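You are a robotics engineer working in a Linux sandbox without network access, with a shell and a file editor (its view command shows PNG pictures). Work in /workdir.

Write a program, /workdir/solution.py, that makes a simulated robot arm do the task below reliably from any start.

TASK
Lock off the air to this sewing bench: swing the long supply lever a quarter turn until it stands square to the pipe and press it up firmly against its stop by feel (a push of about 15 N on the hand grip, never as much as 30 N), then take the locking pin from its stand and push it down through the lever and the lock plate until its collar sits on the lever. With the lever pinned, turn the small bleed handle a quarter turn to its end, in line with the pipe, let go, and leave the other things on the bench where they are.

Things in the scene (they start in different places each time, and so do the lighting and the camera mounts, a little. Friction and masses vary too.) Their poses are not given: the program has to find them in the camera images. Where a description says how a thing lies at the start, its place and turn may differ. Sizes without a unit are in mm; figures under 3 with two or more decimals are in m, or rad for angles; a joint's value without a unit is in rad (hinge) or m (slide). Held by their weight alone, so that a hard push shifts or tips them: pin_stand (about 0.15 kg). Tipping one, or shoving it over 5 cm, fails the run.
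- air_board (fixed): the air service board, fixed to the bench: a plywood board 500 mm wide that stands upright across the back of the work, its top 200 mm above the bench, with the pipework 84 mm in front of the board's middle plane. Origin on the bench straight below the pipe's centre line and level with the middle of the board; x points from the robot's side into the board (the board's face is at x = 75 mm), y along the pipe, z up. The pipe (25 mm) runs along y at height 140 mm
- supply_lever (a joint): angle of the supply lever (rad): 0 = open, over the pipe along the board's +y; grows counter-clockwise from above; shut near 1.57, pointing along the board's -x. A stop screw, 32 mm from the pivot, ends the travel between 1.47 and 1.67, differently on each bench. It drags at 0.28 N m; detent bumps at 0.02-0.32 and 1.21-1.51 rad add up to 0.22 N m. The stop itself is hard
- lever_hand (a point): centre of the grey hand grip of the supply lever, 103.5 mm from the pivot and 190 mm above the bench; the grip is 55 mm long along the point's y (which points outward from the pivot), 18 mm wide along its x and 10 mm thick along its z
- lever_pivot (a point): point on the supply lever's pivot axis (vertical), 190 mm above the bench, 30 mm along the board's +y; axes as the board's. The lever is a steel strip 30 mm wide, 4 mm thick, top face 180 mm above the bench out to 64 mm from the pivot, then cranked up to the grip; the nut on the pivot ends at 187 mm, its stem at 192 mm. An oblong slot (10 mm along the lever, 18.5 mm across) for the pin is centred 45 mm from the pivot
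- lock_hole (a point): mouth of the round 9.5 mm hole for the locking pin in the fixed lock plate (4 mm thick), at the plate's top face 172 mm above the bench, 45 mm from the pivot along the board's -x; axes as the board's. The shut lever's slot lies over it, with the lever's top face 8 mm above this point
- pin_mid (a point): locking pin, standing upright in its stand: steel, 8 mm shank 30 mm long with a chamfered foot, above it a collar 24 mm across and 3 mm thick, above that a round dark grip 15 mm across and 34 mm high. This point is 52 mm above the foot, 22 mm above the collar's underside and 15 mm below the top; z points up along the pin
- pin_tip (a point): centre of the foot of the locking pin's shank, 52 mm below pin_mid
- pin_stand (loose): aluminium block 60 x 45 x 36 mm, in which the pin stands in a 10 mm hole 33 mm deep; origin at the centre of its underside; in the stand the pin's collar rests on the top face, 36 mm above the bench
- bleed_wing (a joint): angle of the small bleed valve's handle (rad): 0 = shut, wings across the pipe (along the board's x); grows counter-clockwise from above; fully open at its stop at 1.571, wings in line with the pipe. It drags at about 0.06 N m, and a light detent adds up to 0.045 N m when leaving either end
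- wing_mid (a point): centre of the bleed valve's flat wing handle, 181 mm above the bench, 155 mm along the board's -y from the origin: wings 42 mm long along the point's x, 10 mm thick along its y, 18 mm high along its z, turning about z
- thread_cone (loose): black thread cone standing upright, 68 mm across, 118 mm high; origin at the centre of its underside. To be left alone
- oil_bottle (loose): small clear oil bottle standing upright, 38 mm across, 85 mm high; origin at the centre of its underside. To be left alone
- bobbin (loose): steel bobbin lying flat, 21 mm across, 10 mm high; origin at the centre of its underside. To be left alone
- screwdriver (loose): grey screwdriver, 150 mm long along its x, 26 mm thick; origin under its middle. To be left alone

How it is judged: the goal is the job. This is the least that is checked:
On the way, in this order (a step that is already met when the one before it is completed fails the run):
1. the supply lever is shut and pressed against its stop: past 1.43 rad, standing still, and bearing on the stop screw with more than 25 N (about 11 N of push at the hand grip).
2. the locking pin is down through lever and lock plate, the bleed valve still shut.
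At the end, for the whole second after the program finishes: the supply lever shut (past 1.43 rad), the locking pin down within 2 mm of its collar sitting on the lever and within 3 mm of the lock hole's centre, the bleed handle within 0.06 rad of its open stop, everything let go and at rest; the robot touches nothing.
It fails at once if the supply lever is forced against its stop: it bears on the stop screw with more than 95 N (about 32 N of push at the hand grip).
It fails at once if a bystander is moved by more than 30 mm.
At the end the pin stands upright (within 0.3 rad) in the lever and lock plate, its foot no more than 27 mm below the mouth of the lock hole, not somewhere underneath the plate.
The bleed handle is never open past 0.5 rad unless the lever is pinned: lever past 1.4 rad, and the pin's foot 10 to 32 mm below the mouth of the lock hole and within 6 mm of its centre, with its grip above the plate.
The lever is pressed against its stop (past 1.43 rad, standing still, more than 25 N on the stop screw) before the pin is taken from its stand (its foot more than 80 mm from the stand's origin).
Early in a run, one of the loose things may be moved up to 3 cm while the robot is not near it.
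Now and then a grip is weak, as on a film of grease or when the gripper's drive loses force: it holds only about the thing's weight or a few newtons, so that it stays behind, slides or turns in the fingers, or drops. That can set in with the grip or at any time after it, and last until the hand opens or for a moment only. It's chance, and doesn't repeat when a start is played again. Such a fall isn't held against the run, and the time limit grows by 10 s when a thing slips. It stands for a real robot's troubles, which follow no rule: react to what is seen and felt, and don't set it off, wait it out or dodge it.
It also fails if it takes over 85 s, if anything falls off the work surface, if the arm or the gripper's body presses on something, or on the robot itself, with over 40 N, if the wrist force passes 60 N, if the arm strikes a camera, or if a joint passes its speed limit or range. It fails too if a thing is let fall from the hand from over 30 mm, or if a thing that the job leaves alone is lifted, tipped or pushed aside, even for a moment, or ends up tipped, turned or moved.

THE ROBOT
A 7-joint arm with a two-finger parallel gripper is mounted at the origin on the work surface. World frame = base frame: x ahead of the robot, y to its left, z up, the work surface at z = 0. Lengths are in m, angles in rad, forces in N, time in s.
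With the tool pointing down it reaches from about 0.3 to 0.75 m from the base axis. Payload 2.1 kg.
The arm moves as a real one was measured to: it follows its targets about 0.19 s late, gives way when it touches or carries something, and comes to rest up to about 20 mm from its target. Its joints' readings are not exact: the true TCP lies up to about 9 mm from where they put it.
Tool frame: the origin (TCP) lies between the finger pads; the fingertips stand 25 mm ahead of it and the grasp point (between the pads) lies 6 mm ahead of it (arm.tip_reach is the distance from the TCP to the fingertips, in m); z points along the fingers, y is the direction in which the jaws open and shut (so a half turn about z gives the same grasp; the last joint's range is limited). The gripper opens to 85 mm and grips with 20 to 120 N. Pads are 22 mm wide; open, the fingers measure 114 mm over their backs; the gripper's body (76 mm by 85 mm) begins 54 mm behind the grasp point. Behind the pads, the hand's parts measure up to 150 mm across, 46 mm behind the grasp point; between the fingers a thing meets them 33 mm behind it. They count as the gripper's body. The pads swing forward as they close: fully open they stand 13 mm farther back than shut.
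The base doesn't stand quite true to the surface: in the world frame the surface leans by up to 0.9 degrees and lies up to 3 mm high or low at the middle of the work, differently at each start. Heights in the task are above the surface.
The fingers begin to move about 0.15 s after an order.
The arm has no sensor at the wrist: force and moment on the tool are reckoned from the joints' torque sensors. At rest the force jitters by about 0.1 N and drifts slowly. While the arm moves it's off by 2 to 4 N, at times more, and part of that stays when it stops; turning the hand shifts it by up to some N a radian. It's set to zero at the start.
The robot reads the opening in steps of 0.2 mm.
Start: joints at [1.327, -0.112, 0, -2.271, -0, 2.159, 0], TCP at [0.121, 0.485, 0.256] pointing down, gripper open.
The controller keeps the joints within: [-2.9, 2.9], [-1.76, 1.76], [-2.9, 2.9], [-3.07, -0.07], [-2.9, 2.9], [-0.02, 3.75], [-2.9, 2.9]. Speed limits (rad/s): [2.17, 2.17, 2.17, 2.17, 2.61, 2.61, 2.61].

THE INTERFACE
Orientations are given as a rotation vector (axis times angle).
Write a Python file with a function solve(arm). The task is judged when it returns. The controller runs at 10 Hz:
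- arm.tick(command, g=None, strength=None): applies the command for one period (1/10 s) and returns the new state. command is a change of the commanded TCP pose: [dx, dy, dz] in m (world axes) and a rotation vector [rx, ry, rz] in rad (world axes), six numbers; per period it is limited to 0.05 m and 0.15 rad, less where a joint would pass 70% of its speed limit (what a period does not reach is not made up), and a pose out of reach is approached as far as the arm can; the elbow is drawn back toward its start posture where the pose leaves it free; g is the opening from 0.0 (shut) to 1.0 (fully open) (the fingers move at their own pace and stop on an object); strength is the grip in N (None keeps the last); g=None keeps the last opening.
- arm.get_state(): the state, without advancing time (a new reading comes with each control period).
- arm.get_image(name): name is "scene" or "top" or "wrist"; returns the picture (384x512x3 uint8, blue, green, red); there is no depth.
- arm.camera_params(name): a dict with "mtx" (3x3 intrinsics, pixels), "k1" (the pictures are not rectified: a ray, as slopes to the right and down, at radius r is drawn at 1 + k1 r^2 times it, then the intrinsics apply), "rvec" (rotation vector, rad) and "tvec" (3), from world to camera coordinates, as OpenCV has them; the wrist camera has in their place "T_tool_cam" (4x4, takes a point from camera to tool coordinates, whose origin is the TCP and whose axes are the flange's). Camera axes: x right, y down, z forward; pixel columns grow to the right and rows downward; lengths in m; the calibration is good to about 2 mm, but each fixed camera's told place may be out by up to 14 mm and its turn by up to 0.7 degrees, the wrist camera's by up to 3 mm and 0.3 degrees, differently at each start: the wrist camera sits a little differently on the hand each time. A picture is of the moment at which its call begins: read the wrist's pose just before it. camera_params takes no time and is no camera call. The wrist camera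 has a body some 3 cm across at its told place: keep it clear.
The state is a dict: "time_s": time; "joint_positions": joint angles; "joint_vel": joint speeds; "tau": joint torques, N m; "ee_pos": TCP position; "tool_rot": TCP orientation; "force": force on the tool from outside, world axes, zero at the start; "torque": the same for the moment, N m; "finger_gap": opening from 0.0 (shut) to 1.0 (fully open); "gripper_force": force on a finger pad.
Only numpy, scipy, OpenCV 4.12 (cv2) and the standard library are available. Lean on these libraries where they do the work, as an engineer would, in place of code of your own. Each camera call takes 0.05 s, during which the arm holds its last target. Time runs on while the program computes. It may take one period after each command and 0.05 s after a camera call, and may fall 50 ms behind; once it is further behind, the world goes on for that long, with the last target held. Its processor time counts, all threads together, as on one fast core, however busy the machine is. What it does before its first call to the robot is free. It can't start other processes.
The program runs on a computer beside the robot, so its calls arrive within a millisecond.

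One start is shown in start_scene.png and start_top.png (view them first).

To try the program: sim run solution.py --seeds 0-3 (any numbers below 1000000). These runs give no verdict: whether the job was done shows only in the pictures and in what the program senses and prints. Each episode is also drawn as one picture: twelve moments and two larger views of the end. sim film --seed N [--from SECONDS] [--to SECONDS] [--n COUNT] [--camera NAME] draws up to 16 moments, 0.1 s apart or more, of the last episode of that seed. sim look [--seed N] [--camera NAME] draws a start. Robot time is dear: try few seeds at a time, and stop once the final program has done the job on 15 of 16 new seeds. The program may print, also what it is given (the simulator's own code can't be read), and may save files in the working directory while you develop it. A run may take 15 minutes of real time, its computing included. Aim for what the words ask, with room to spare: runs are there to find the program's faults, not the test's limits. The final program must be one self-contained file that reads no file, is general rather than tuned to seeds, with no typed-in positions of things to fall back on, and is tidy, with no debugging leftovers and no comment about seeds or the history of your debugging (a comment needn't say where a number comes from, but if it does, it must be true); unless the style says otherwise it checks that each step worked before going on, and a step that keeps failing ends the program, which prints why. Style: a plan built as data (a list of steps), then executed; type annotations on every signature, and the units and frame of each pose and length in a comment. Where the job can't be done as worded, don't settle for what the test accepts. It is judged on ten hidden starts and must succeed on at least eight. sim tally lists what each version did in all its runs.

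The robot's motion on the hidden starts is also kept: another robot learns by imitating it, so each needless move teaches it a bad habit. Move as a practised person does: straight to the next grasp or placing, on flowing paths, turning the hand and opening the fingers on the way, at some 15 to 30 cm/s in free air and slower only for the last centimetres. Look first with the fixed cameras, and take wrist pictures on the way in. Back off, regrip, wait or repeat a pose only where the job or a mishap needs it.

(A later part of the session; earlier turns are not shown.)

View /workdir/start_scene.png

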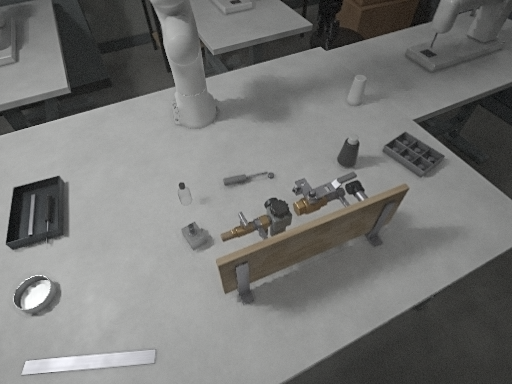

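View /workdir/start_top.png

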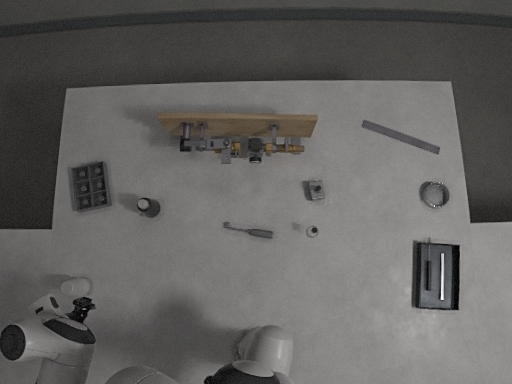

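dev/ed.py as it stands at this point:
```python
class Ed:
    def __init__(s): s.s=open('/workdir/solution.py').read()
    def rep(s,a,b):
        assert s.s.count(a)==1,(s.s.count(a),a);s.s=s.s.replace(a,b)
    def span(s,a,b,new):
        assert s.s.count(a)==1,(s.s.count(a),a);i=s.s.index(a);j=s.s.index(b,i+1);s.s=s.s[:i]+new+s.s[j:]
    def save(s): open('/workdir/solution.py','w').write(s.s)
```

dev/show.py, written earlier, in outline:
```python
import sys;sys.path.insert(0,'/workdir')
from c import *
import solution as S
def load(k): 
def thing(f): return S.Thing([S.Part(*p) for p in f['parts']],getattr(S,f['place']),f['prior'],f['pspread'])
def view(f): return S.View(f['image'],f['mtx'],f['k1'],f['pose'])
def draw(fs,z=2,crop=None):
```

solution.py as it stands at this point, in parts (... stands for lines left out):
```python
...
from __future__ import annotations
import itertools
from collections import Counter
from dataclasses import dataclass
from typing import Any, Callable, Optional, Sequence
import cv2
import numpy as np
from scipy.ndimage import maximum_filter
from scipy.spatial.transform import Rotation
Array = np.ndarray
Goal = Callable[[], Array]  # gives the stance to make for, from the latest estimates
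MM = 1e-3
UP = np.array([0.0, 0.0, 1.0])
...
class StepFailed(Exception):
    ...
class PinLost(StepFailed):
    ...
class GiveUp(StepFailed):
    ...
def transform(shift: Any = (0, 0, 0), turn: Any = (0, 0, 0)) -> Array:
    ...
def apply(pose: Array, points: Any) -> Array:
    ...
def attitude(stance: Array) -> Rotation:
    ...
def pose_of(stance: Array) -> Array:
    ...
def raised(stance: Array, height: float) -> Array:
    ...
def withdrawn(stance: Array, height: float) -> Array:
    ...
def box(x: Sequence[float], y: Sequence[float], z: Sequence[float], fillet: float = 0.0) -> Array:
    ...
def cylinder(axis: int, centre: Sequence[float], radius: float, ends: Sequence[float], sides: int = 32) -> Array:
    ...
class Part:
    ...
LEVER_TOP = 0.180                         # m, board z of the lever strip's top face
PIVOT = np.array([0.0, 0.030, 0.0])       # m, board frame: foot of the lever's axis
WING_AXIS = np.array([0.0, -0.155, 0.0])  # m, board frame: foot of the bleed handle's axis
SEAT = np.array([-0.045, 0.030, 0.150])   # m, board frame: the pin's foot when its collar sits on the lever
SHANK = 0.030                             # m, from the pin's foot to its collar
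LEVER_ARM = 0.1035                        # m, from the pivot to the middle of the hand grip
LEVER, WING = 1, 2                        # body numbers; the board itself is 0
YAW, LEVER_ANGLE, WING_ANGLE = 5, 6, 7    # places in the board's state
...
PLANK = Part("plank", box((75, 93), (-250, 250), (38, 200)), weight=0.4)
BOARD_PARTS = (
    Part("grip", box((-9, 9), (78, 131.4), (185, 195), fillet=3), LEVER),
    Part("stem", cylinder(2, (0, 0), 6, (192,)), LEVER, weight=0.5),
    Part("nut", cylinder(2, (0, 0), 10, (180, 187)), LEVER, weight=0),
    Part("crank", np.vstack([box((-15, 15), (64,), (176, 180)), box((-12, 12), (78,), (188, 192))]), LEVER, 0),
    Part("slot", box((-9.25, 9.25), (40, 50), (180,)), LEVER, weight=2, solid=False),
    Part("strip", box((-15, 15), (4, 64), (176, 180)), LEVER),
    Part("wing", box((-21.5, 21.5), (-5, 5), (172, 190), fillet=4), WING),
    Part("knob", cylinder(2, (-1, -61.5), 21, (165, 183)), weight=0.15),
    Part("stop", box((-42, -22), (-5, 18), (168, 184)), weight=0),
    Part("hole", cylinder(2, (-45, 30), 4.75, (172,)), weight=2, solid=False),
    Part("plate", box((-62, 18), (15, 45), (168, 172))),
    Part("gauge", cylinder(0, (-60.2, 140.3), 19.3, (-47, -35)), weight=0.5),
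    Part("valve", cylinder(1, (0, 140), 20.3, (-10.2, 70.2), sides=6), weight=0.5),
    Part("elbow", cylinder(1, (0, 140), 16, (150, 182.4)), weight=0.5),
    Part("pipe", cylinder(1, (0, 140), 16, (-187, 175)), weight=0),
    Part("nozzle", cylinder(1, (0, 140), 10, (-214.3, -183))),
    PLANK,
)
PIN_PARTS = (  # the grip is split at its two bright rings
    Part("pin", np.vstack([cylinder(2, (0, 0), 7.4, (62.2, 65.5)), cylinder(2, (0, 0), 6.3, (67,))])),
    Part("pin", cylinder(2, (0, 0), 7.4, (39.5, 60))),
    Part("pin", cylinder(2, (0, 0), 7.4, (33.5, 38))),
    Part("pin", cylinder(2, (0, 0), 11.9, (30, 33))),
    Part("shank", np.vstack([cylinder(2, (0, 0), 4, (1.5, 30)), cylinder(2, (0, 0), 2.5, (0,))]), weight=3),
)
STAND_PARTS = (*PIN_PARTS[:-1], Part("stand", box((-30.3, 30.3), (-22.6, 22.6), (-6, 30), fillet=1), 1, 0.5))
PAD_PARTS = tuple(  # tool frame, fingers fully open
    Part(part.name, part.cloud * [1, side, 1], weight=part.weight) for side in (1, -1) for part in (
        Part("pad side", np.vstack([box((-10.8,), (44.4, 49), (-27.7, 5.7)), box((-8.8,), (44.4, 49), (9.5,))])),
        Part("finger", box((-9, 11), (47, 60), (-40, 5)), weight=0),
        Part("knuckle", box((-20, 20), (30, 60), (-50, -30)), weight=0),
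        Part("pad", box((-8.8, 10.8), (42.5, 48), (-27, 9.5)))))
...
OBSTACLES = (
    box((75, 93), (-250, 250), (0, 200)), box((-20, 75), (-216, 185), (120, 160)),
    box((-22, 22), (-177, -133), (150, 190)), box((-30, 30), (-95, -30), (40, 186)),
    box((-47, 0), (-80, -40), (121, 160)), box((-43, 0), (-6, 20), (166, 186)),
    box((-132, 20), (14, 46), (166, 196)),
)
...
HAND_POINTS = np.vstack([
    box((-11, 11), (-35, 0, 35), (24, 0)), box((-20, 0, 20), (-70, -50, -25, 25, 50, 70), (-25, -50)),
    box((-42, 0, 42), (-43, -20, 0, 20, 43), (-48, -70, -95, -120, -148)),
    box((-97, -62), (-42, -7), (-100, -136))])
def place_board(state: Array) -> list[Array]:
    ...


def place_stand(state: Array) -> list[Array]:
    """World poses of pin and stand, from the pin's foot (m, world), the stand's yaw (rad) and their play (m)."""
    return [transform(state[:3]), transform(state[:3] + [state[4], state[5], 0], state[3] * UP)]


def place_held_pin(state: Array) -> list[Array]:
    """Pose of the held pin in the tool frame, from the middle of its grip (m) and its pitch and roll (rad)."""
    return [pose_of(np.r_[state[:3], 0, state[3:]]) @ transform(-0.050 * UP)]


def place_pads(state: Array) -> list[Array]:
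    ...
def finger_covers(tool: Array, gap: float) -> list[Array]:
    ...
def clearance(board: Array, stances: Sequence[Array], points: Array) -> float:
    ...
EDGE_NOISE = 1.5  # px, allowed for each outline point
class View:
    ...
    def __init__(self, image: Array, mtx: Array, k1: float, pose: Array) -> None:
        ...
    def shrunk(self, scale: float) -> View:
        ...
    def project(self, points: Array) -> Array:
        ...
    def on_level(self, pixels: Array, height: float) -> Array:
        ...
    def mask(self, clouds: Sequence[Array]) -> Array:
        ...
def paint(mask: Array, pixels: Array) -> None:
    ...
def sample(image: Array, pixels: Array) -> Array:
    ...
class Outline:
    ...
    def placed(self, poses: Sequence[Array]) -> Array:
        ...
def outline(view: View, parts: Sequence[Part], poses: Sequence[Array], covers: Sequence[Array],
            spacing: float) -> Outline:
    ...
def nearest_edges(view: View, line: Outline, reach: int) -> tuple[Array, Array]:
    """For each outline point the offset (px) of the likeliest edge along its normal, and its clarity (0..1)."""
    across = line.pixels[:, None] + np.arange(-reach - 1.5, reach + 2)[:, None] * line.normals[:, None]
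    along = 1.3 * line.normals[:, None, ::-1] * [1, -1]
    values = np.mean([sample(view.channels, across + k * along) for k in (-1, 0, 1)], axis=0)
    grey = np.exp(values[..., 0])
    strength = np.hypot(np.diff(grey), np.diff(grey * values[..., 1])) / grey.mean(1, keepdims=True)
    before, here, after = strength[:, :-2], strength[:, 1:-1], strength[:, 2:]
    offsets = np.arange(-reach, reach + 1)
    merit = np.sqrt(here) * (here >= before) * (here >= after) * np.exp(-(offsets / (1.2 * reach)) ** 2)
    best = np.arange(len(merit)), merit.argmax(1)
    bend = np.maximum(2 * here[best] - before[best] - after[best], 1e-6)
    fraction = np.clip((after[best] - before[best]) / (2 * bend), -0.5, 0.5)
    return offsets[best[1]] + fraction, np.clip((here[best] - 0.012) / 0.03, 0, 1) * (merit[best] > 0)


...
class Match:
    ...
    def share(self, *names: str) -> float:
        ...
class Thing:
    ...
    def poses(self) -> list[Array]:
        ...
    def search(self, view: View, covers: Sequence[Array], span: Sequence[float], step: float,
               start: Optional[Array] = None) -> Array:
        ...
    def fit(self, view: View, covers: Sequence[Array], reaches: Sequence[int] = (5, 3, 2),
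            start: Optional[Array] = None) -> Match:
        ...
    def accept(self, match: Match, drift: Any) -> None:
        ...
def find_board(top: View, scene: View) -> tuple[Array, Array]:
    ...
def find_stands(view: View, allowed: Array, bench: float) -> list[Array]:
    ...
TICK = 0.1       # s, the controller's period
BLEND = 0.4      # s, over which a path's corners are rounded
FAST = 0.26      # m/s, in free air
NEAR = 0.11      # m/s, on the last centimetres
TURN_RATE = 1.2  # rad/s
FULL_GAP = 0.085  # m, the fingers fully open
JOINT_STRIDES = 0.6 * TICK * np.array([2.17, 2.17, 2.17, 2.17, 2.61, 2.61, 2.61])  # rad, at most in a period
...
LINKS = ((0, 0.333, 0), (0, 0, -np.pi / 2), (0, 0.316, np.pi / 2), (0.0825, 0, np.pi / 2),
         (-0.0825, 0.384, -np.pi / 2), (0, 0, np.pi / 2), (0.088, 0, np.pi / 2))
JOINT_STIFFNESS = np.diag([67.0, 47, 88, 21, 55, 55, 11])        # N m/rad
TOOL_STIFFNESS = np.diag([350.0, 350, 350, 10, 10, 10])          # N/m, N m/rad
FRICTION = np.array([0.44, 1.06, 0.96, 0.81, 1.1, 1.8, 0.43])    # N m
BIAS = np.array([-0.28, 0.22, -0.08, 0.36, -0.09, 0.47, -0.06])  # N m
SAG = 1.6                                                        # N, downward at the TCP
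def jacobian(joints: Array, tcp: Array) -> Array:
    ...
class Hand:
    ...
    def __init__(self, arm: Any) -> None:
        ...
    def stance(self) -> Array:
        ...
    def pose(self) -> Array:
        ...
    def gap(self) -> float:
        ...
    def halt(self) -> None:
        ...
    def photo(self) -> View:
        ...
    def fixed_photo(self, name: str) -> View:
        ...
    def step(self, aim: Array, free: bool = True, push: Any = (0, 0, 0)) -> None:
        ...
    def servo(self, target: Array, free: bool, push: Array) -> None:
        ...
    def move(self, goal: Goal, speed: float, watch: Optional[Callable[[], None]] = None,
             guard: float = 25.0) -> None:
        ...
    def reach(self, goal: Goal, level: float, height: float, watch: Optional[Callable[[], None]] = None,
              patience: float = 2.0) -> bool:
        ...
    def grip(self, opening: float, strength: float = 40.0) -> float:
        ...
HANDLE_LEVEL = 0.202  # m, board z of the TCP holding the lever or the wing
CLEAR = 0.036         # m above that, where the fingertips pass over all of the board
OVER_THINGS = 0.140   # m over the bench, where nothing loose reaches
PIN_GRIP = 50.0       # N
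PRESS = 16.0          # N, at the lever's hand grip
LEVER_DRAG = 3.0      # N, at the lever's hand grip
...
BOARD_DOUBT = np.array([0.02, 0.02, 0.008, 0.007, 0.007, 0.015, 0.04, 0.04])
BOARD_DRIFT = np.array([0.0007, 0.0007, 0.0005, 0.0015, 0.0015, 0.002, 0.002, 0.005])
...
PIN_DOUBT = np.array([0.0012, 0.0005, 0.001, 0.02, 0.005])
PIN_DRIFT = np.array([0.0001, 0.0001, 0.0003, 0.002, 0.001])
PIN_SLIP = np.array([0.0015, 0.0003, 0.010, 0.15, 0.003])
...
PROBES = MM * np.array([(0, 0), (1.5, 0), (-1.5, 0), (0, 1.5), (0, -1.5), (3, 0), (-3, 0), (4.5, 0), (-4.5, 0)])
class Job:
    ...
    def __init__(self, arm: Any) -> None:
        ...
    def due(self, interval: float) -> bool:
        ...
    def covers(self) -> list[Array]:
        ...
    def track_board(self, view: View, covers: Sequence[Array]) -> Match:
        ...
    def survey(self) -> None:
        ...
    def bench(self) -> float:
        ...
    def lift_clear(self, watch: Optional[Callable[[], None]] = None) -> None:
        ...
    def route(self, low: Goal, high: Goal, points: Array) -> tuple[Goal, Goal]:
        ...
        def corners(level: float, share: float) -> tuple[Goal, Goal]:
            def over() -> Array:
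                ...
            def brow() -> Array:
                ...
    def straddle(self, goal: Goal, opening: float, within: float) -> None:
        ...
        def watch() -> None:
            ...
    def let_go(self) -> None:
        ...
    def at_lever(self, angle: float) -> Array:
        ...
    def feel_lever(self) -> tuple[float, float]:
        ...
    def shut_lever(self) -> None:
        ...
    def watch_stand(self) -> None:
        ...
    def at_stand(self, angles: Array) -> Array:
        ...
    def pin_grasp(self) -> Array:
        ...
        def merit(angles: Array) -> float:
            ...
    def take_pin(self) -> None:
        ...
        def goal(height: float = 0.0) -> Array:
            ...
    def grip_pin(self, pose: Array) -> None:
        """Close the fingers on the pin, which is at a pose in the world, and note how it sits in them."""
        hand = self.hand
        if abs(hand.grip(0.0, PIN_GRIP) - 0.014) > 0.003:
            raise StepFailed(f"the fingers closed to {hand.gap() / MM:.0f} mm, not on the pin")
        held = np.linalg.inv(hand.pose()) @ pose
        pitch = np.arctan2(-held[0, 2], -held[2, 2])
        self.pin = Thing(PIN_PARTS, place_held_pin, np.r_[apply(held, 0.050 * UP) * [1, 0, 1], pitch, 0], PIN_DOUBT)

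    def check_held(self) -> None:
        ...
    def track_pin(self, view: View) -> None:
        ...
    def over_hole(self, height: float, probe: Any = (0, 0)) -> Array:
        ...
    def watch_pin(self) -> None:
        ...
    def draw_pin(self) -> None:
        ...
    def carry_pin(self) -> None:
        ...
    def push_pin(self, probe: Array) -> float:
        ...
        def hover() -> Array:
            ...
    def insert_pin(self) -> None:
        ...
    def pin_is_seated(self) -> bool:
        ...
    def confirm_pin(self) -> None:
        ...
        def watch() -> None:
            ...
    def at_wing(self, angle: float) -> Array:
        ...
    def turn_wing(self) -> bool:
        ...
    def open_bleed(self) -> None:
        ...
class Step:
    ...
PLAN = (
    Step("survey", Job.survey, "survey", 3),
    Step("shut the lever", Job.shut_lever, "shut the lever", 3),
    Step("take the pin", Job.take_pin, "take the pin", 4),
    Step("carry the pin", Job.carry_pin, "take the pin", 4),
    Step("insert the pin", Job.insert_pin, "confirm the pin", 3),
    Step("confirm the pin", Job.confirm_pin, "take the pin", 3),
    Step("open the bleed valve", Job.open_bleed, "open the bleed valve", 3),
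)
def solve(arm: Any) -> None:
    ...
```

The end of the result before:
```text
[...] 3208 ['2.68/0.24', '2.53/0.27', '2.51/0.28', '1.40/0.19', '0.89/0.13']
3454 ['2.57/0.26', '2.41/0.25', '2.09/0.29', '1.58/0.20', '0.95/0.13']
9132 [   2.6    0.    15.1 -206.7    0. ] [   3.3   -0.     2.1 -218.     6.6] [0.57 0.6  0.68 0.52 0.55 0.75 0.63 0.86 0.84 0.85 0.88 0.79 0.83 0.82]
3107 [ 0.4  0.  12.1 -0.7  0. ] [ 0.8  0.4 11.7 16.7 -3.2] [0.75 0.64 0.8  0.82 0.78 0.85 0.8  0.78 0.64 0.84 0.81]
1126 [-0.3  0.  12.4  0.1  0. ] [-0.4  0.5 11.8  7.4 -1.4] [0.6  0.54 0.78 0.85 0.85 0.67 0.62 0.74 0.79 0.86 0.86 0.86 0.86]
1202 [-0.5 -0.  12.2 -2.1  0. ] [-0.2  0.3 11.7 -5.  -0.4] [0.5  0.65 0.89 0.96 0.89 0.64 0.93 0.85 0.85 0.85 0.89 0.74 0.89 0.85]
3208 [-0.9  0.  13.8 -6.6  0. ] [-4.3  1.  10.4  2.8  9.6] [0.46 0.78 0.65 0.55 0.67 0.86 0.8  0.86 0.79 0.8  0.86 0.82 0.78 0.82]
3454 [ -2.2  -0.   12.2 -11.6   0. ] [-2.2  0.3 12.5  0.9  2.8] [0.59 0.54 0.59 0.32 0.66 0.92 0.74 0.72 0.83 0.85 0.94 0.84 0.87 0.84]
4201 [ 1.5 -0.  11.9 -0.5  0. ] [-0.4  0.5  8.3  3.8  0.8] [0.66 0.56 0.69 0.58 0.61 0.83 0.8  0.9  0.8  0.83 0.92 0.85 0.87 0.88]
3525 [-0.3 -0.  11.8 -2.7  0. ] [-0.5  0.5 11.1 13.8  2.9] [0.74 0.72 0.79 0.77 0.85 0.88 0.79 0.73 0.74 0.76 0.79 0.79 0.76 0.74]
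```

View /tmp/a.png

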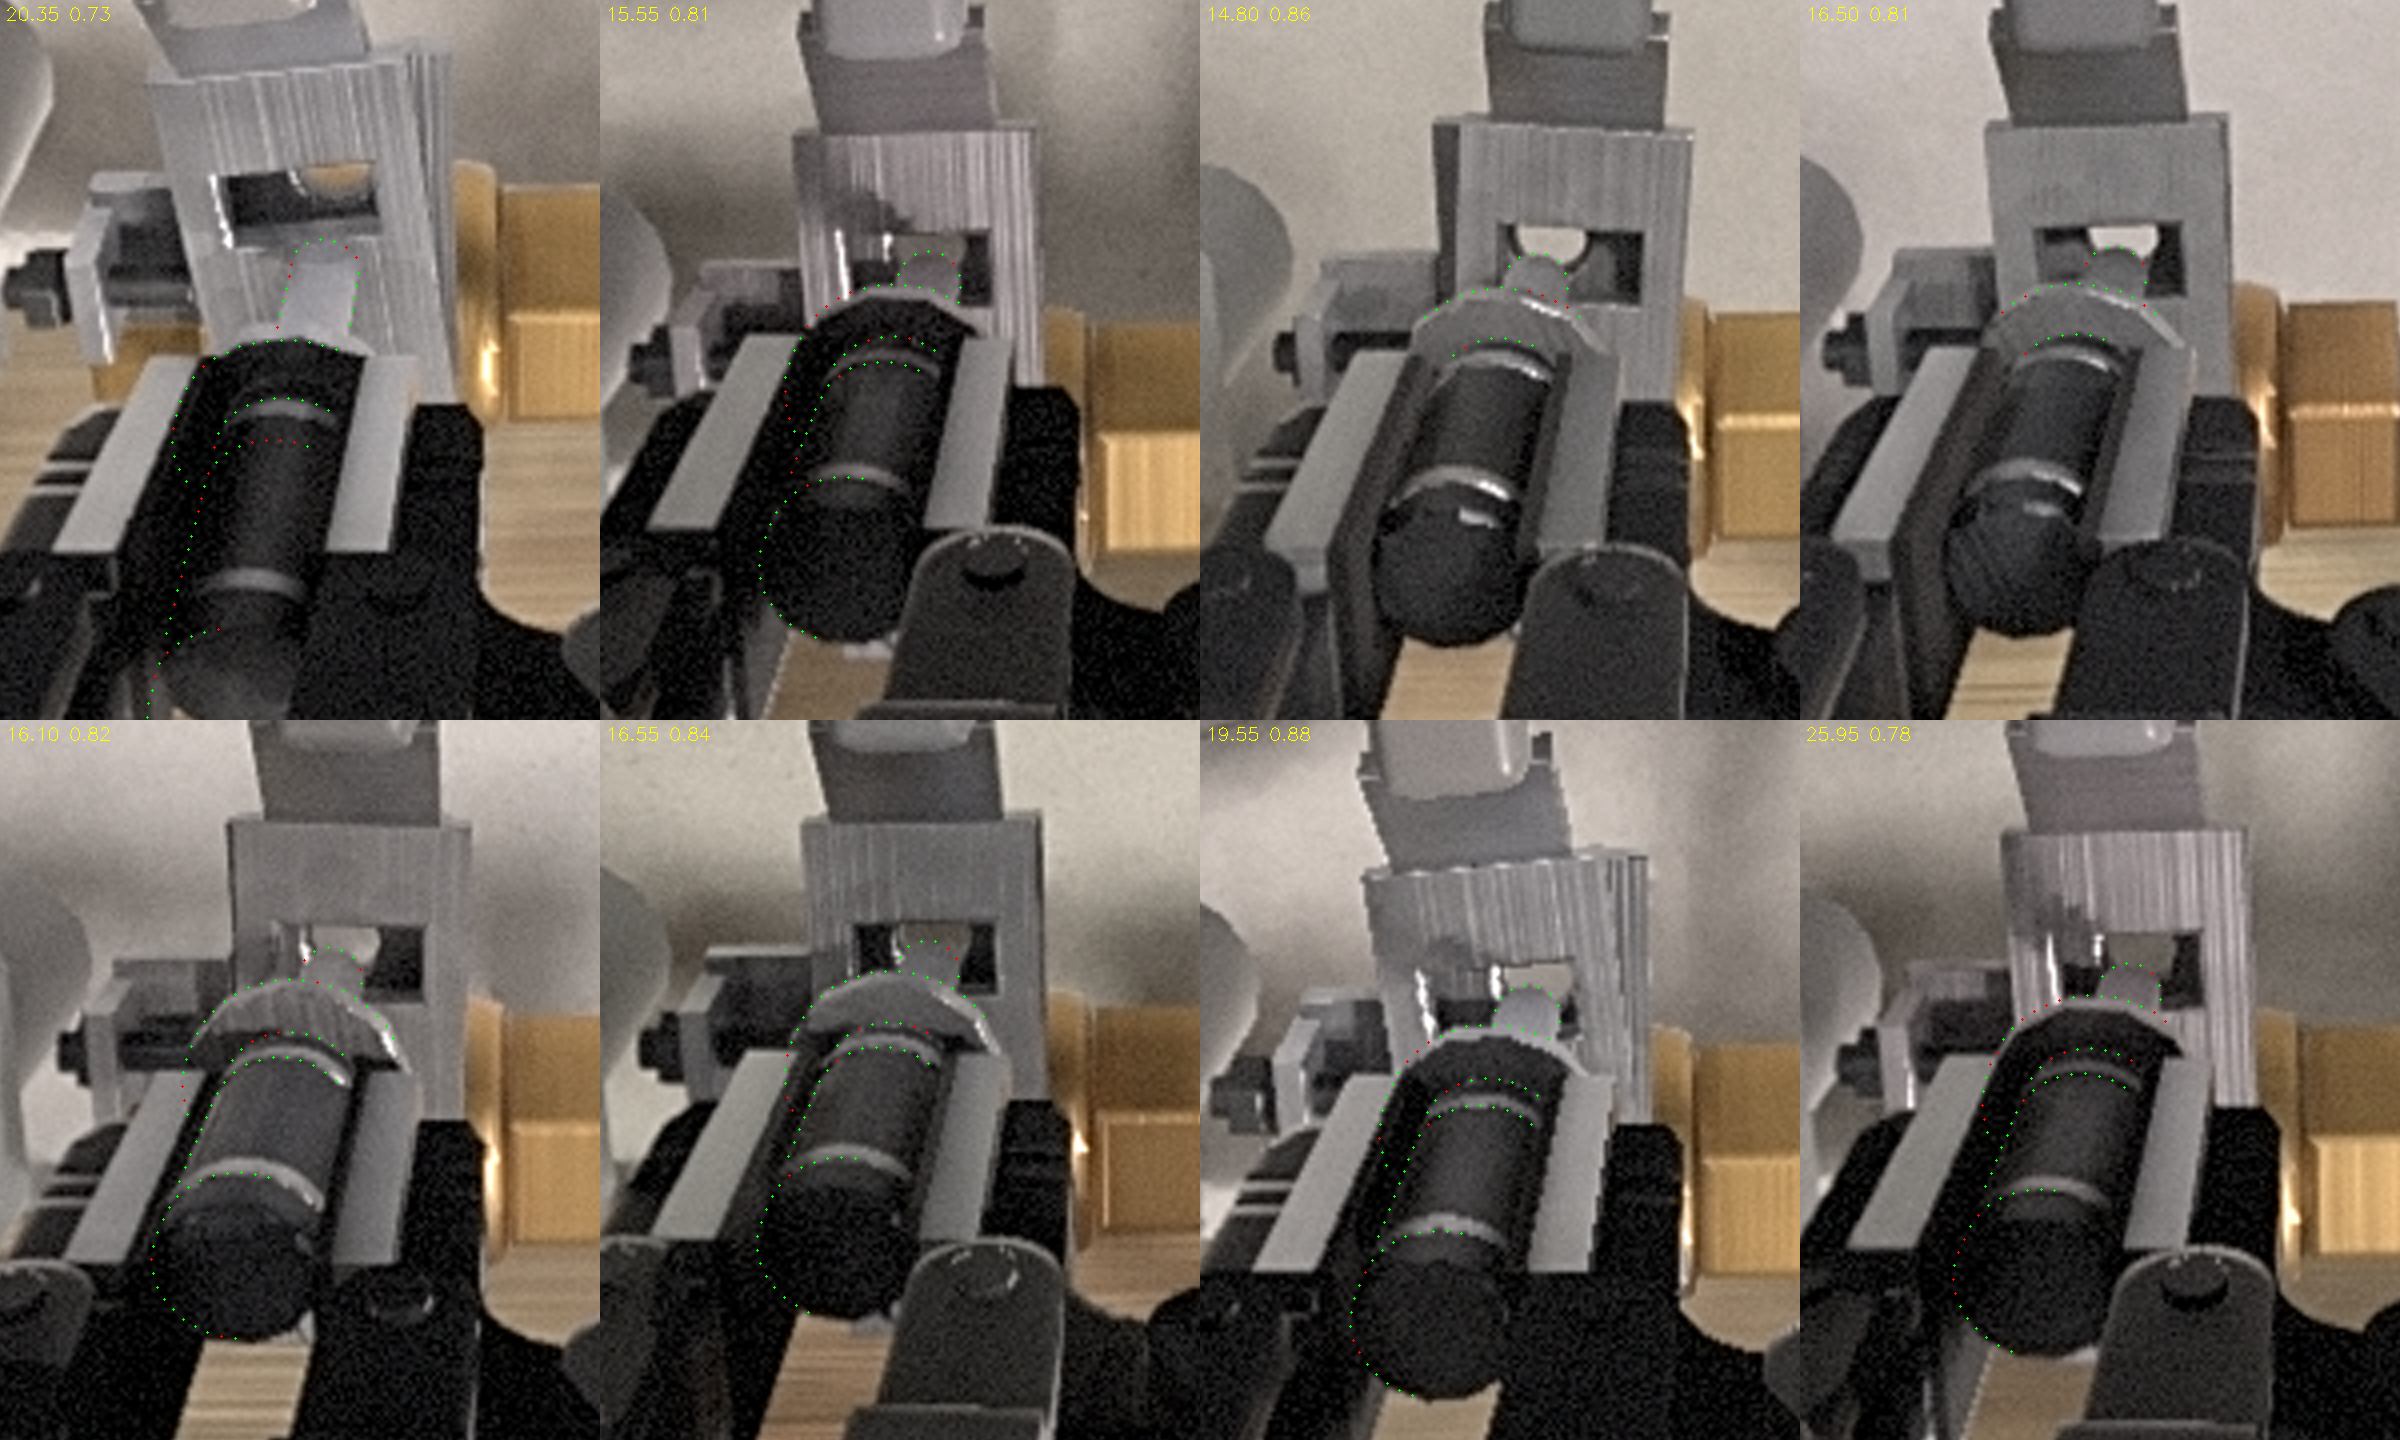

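```bash
cd /workdir/dev; python3 - <<'E'
from ed import Ed
e=Ed()
e.rep('''    strength = np.hypot(np.diff(grey), np.diff(grey * values[..., 1])) / grey.mean(1, keepdims=True)
''','''    level = grey.mean(1, keepdims=True)
    noise = np.minimum(200 / level, 4.0) / level + 0.003  # the pictures are much noisier where they are dark
    strength = np.hypot(np.diff(grey), np.diff(grey * values[..., 1])) / level
''')
e.rep("np.clip((here[best] - 0.012) / 0.03, 0, 1)","np.clip((here[best] - noise[:, 0]) / 0.03, 0, 1)")
e.save()
E
cat > t27.py <<'E'
from show import *
import multiprocessing as mp
def one(k):
    d=load(k);F=[f for f in d['fits'] if f['place']=='place_held_pin'];pr=F[0]['prior'];G={}
    for f in F:G.setdefault(f['t'],f)
    o=f'{k} prior {(pr*1e3).round(1)} last {(F[-1]["state"]*1e3).round(1)}\n'
    cov=[S.box((-11, 11), (-21, -7), (-15, 24)), S.box((-19, 19), (-40, -6), (-40, -14))]
    for f in list(G.values())[:12:2]:
        v=view(f);th=S.Thing(S.PIN_PARTS,S.place_held_pin,pr,np.array([.003,.0005,.01,.1,.005]));M=[]
        for dz in np.arange(-8,16,2)*1e-3:
            for dp in(-.1,0,.1):
                m=th.fit(v,cov,(5,3,2),pr+[0,0,dz,dp,0]);M.append((m.line.weights@m.hits,m.share(),m.state))
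        M.sort(key=lambda m:-m[0]);b=M[0];alt=next(m for m in M if abs(m[2][2]-b[2][2])>.004)
        o+='   %.1f best %3.0f %.2f %s | alt %3.0f %.2f %s\n'%(f['t'],b[0],b[1],(b[2]*1e3).round(1),alt[0],alt[1],(alt[2]*1e3).round(1))
    return o
for o in mp.get_context('fork').Pool(4).map(one,('9132','3107','1126','1202','3208','3454','4201','3525')):print(o,end='')
E
OMP_NUM_THREADS=1 python3 t27.py; python3 show.py 9132 i 9.3 10.9
```

View /tmp/a.png

```text
9132 prior [   2.6    0.    15.1 -206.7    0. ] last [   3.3   -0.     2.1 -218.     6.6]
   12.0 best  60 0.52 [   3.7    0.4    8.2 -189.8   -1.7] | alt  54 0.45 [   1.2   -0.2   23.2 -335.8    1.2]
   12.7 best  85 0.74 [   3.5    0.2    7.7 -187.2   -1.2] | alt  47 0.45 [   1.5    0.4   11.8 -107.6   -2.5]
   13.2 best  87 0.75 [   3.5    0.2    7.8 -187.5   -1.4] | alt  58 0.52 [   1.8   -0.4   25.3 -256.6    1.7]
   13.7 best  94 0.82 [   3.4    0.2    7.7 -182.8   -1.7] | alt  63 0.50 [   3.5   -0.3   14.3 -345.7    1.7]
   14.2 best  89 0.77 [   3.5    0.2    7.8 -191.4   -0.1] | alt  54 0.47 [   2.6    0.    14.2 -221.8    1.1]
   14.7 best  74 0.64 [   3.4    0.2    7.8 -194.1    0.1] | alt  55 0.49 [   1.4   -0.1   20.2 -223.7    1.5]
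3107 prior [ 0.4  0.  12.1 -0.7  0. ] last [ 0.8  0.4 11.7 16.7 -3.2]
   12.6 best  44 0.52 [ 0.3  0.1 11.   7.5 -0.2] | alt  37 0.43 [-0.6  0.2  4.7 40.6 -0.4]
   13.2 best  56 0.62 [  0.7   0.1   7.8 -10.8  -0.3] | alt  26 0.32 [ -1.5   0.2   1.2 101.6  -0.6]
   13.9 best  52 0.62 [ 0.3  0.2 10.8 20.1 -1.3] | alt  51 0.53 [  0.1  -0.2   4.9 -27.4   1.9]
   14.6 best  54 0.62 [ 0.4  0.2 11.  23.3 -1.4] | alt  47 0.51 [ 0.3  0.   6.9 -9.4  0.6]
   15.1 best  58 0.61 [  1.2   0.3   8.6 -23.6  -1.5] | alt  55 0.55 [  0.3   0.1   4.  -47.8  -0.4]
   15.6 best  63 0.72 [ 0.4  0.2 11.  21.5 -2.2] | alt  47 0.45 [   1.5   -0.3    5.7 -116.     1.5]
1126 prior [-0.3  0.  12.4  0.1  0. ] last [-0.4  0.5 11.8  7.4 -1.4]
   11.2 best  59 0.73 [-1.6  0.1 10.7 81.6 -0.4] | alt  35 0.32 [ -1.9   0.    3.1 -45.8   0.3]
   12.1 best  80 0.87 [-1.   0.3 10.6 17.8 -0.9] | alt  65 0.68 [ -1.9  -0.    4.8 -18.3   2.4]
   12.8 best  79 0.87 [-1.1  0.3 10.6 18.2 -1.2] | alt  54 0.54 [ -0.9  -0.1   3.8 -46.8   2.4]
   13.3 best  64 0.72 [-1.   0.3 10.9  5.2 -0.5] | alt  51 0.49 [ -1.9   0.2  15.4 -97.3  -1.4]
   13.8 best  79 0.86 [-1.3  0.3 10.9 22.  -0.9] | alt  59 0.61 [ -2.    0.    4.2 -10.4   2.2]
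   14.3 best  76 0.86 [-1.1  0.3 10.6 15.6 -1.1] | alt  61 0.61 [ -2.1  -0.1   4.3 -19.7   2.9]
1202 prior [-0.5 -0.  12.2 -2.1  0. ] last [-0.2  0.3 11.7 -5.  -0.4]
   12.2 best  48 0.59 [-1.4  0.1 11.6 60.3 -0.9] | alt  39 0.38 [ -1.4   0.    4.1 -66.9  -0.4]
   13.1 best  72 0.85 [-0.9  0.2 11.2  5.7 -0.9] | alt  64 0.67 [ -0.8  -0.1   7.  -32.6   2.2]
   14.0 best  70 0.82 [-1.   0.1 11.1  1.1 -0.2] | alt  63 0.64 [ -0.9  -0.2   6.9 -38.1   3.3]
   14.5 best  65 0.70 [-0.7  0.1 11.2 -3.2 -0.7] | alt  60 0.65 [ -0.8  -0.1   7.2 -30.5   2.2]
   15.0 best  67 0.70 [ -0.9  -0.1   6.9 -36.6   1.7] | alt  62 0.73 [-1.   0.2 11.1  3.5 -0.5]
   15.5 best  67 0.79 [-1.   0.1 11.1  6.9  0. ] | alt  61 0.62 [ -1.3  -0.1   6.2 -29.4   2.9]
3208 prior [-0.9  0.  13.8 -6.6  0. ] last [-4.3  1.  10.4  2.8  9.6]
   12.4 best  59 0.62 [-5.1  0.4  9.  10.8 -0.3] | alt  40 0.38 [ -4.1   0.1   4.4 -49.3   0.6]
   13.2 best  67 0.71 [-4.   0.4 10.8  7.4 -1. ] | alt  38 0.46 [-2.7  0.2 15.1 23.4 -0.7]
   13.8 best  63 0.66 [-3.9  0.5 10.9  7.9 -0.5] | alt  45 0.52 [-1.8  0.3 15.  -1.4 -2.2]
   14.3 best  63 0.66 [ -2.3   0.2  11.9 -28.3  -1.6] | alt  50 0.48 [ -1.3  -0.1   7.1 -90.9   1.4]
   14.8 best  58 0.57 [ -2.9   0.    8.3 -47.6   0.4] | alt  51 0.54 [-2.9  0.4 12.5 -9.2 -1.1]
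   15.3 best  59 0.63 [-3.9  0.3 10.8  2.3 -0.9] | alt  49 0.52 [ -3.    0.1  15.3 -30.5  -0.6]
3454 prior [ -2.2  -0.   12.2 -11.6   0. ] last [-2.2  0.3 12.5  0.9  2.8]
   13.8 best  45 0.58 [-1.5  0.1 11.8 57.3 -0.3] | alt  36 0.33 [  -1.3    0.     6.4 -133.1   -0.2]
   14.4 best  76 0.87 [-2.4  0.  11.6  4.9  0.5] | alt  63 0.66 [ -2.2  -0.1   7.3 -38.5   2.7]
   15.1 best  62 0.71 [-2.3  0.  11.9 -1.1  0.9] | alt  52 0.54 [ -2.   -0.3   7.9 -39.5   2.3]
   15.6 best  67 0.79 [-2.8  0.  11.3  3.4  0.8] | alt  62 0.64 [ -3.2  -0.3   6.4 -30.    3.8]
   16.1 best  67 0.79 [-2.9 -0.  11.2  6.6  1.3] | alt  66 0.71 [ -3.4  -0.2   6.5 -19.7   3.5]
   16.6 best  67 0.79 [-2.9  0.1 11.2  5.4 -0.1] | alt  55 0.59 [ -3.2   0.    6.9 -25.2   1.4]
4201 prior [ 1.5 -0.  11.9 -0.5  0. ] last [-0.4  0.5  8.3  3.8  0.8]
   16.9 best  53 0.58 [-1.   0.4  4.9 39.5 -1.5] | alt  44 0.44 [  1.5   0.3  10.4 -81.8  -1.9]
   17.6 best  71 0.77 [-0.8  0.3  7.4 11.9 -0.2] | alt  40 0.51 [-1.1  0.3 11.8 59.2 -1.6]
   18.1 best  73 0.80 [-0.8  0.3  7.5  5.  -0.5] | alt  66 0.64 [ -0.7  -0.2   2.7 -42.2   2. ]
   18.6 best  73 0.73 [ -1.1  -0.    2.7 -28.4   2.5] | alt  68 0.74 [-1.1  0.2  7.1 10.9 -0.5]
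   19.1 best  77 0.75 [ -0.9   0.1   3.3 -32.5   2.1] | alt  56 0.56 [   2.1   -0.1   10.8 -110.5    0.4]
   19.6 best  81 0.87 [-1.   0.3  7.2  6.8 -0.6] | alt  70 0.69 [-1.3  0.1  2.9 -5.3  1.3]
3525 prior [-0.3 -0.  11.8 -2.7  0. ] last [-0.5  0.5 11.1 13.8  2.9]
   16.9 best  44 0.51 [-1.   0.1 10.  15.3  0.3] | alt  36 0.41 [-1.3  0.2  4.6 32.4 -0.8]
   17.6 best  61 0.65 [ -0.1   0.1   7.8 -15.9   0.3] | alt  47 0.57 [-0.6  0.3 12.  35.7 -1.2]
   18.4 best  64 0.67 [  0.    0.    8.  -23.9   1.1] | alt  54 0.65 [-0.4  0.3 12.3 23.6 -1.4]
   18.9 best  60 0.64 [ -0.1   0.    7.8 -15.2   0.9] | alt  37 0.45 [-1.3  0.3  3.1 90.6 -1.7]
   19.4 best  60 0.65 [ -0.3   0.    7.6 -20.4   1.3] | alt  49 0.52 [ -1.2   0.1  15.3 -97.9  -1.3]
   19.9 best  59 0.59 [ -0.6  -0.2   8.3 -67.7   2.1] | alt  51 0.57 [ -1.4   0.1  12.4 -11.5   0.3]
```

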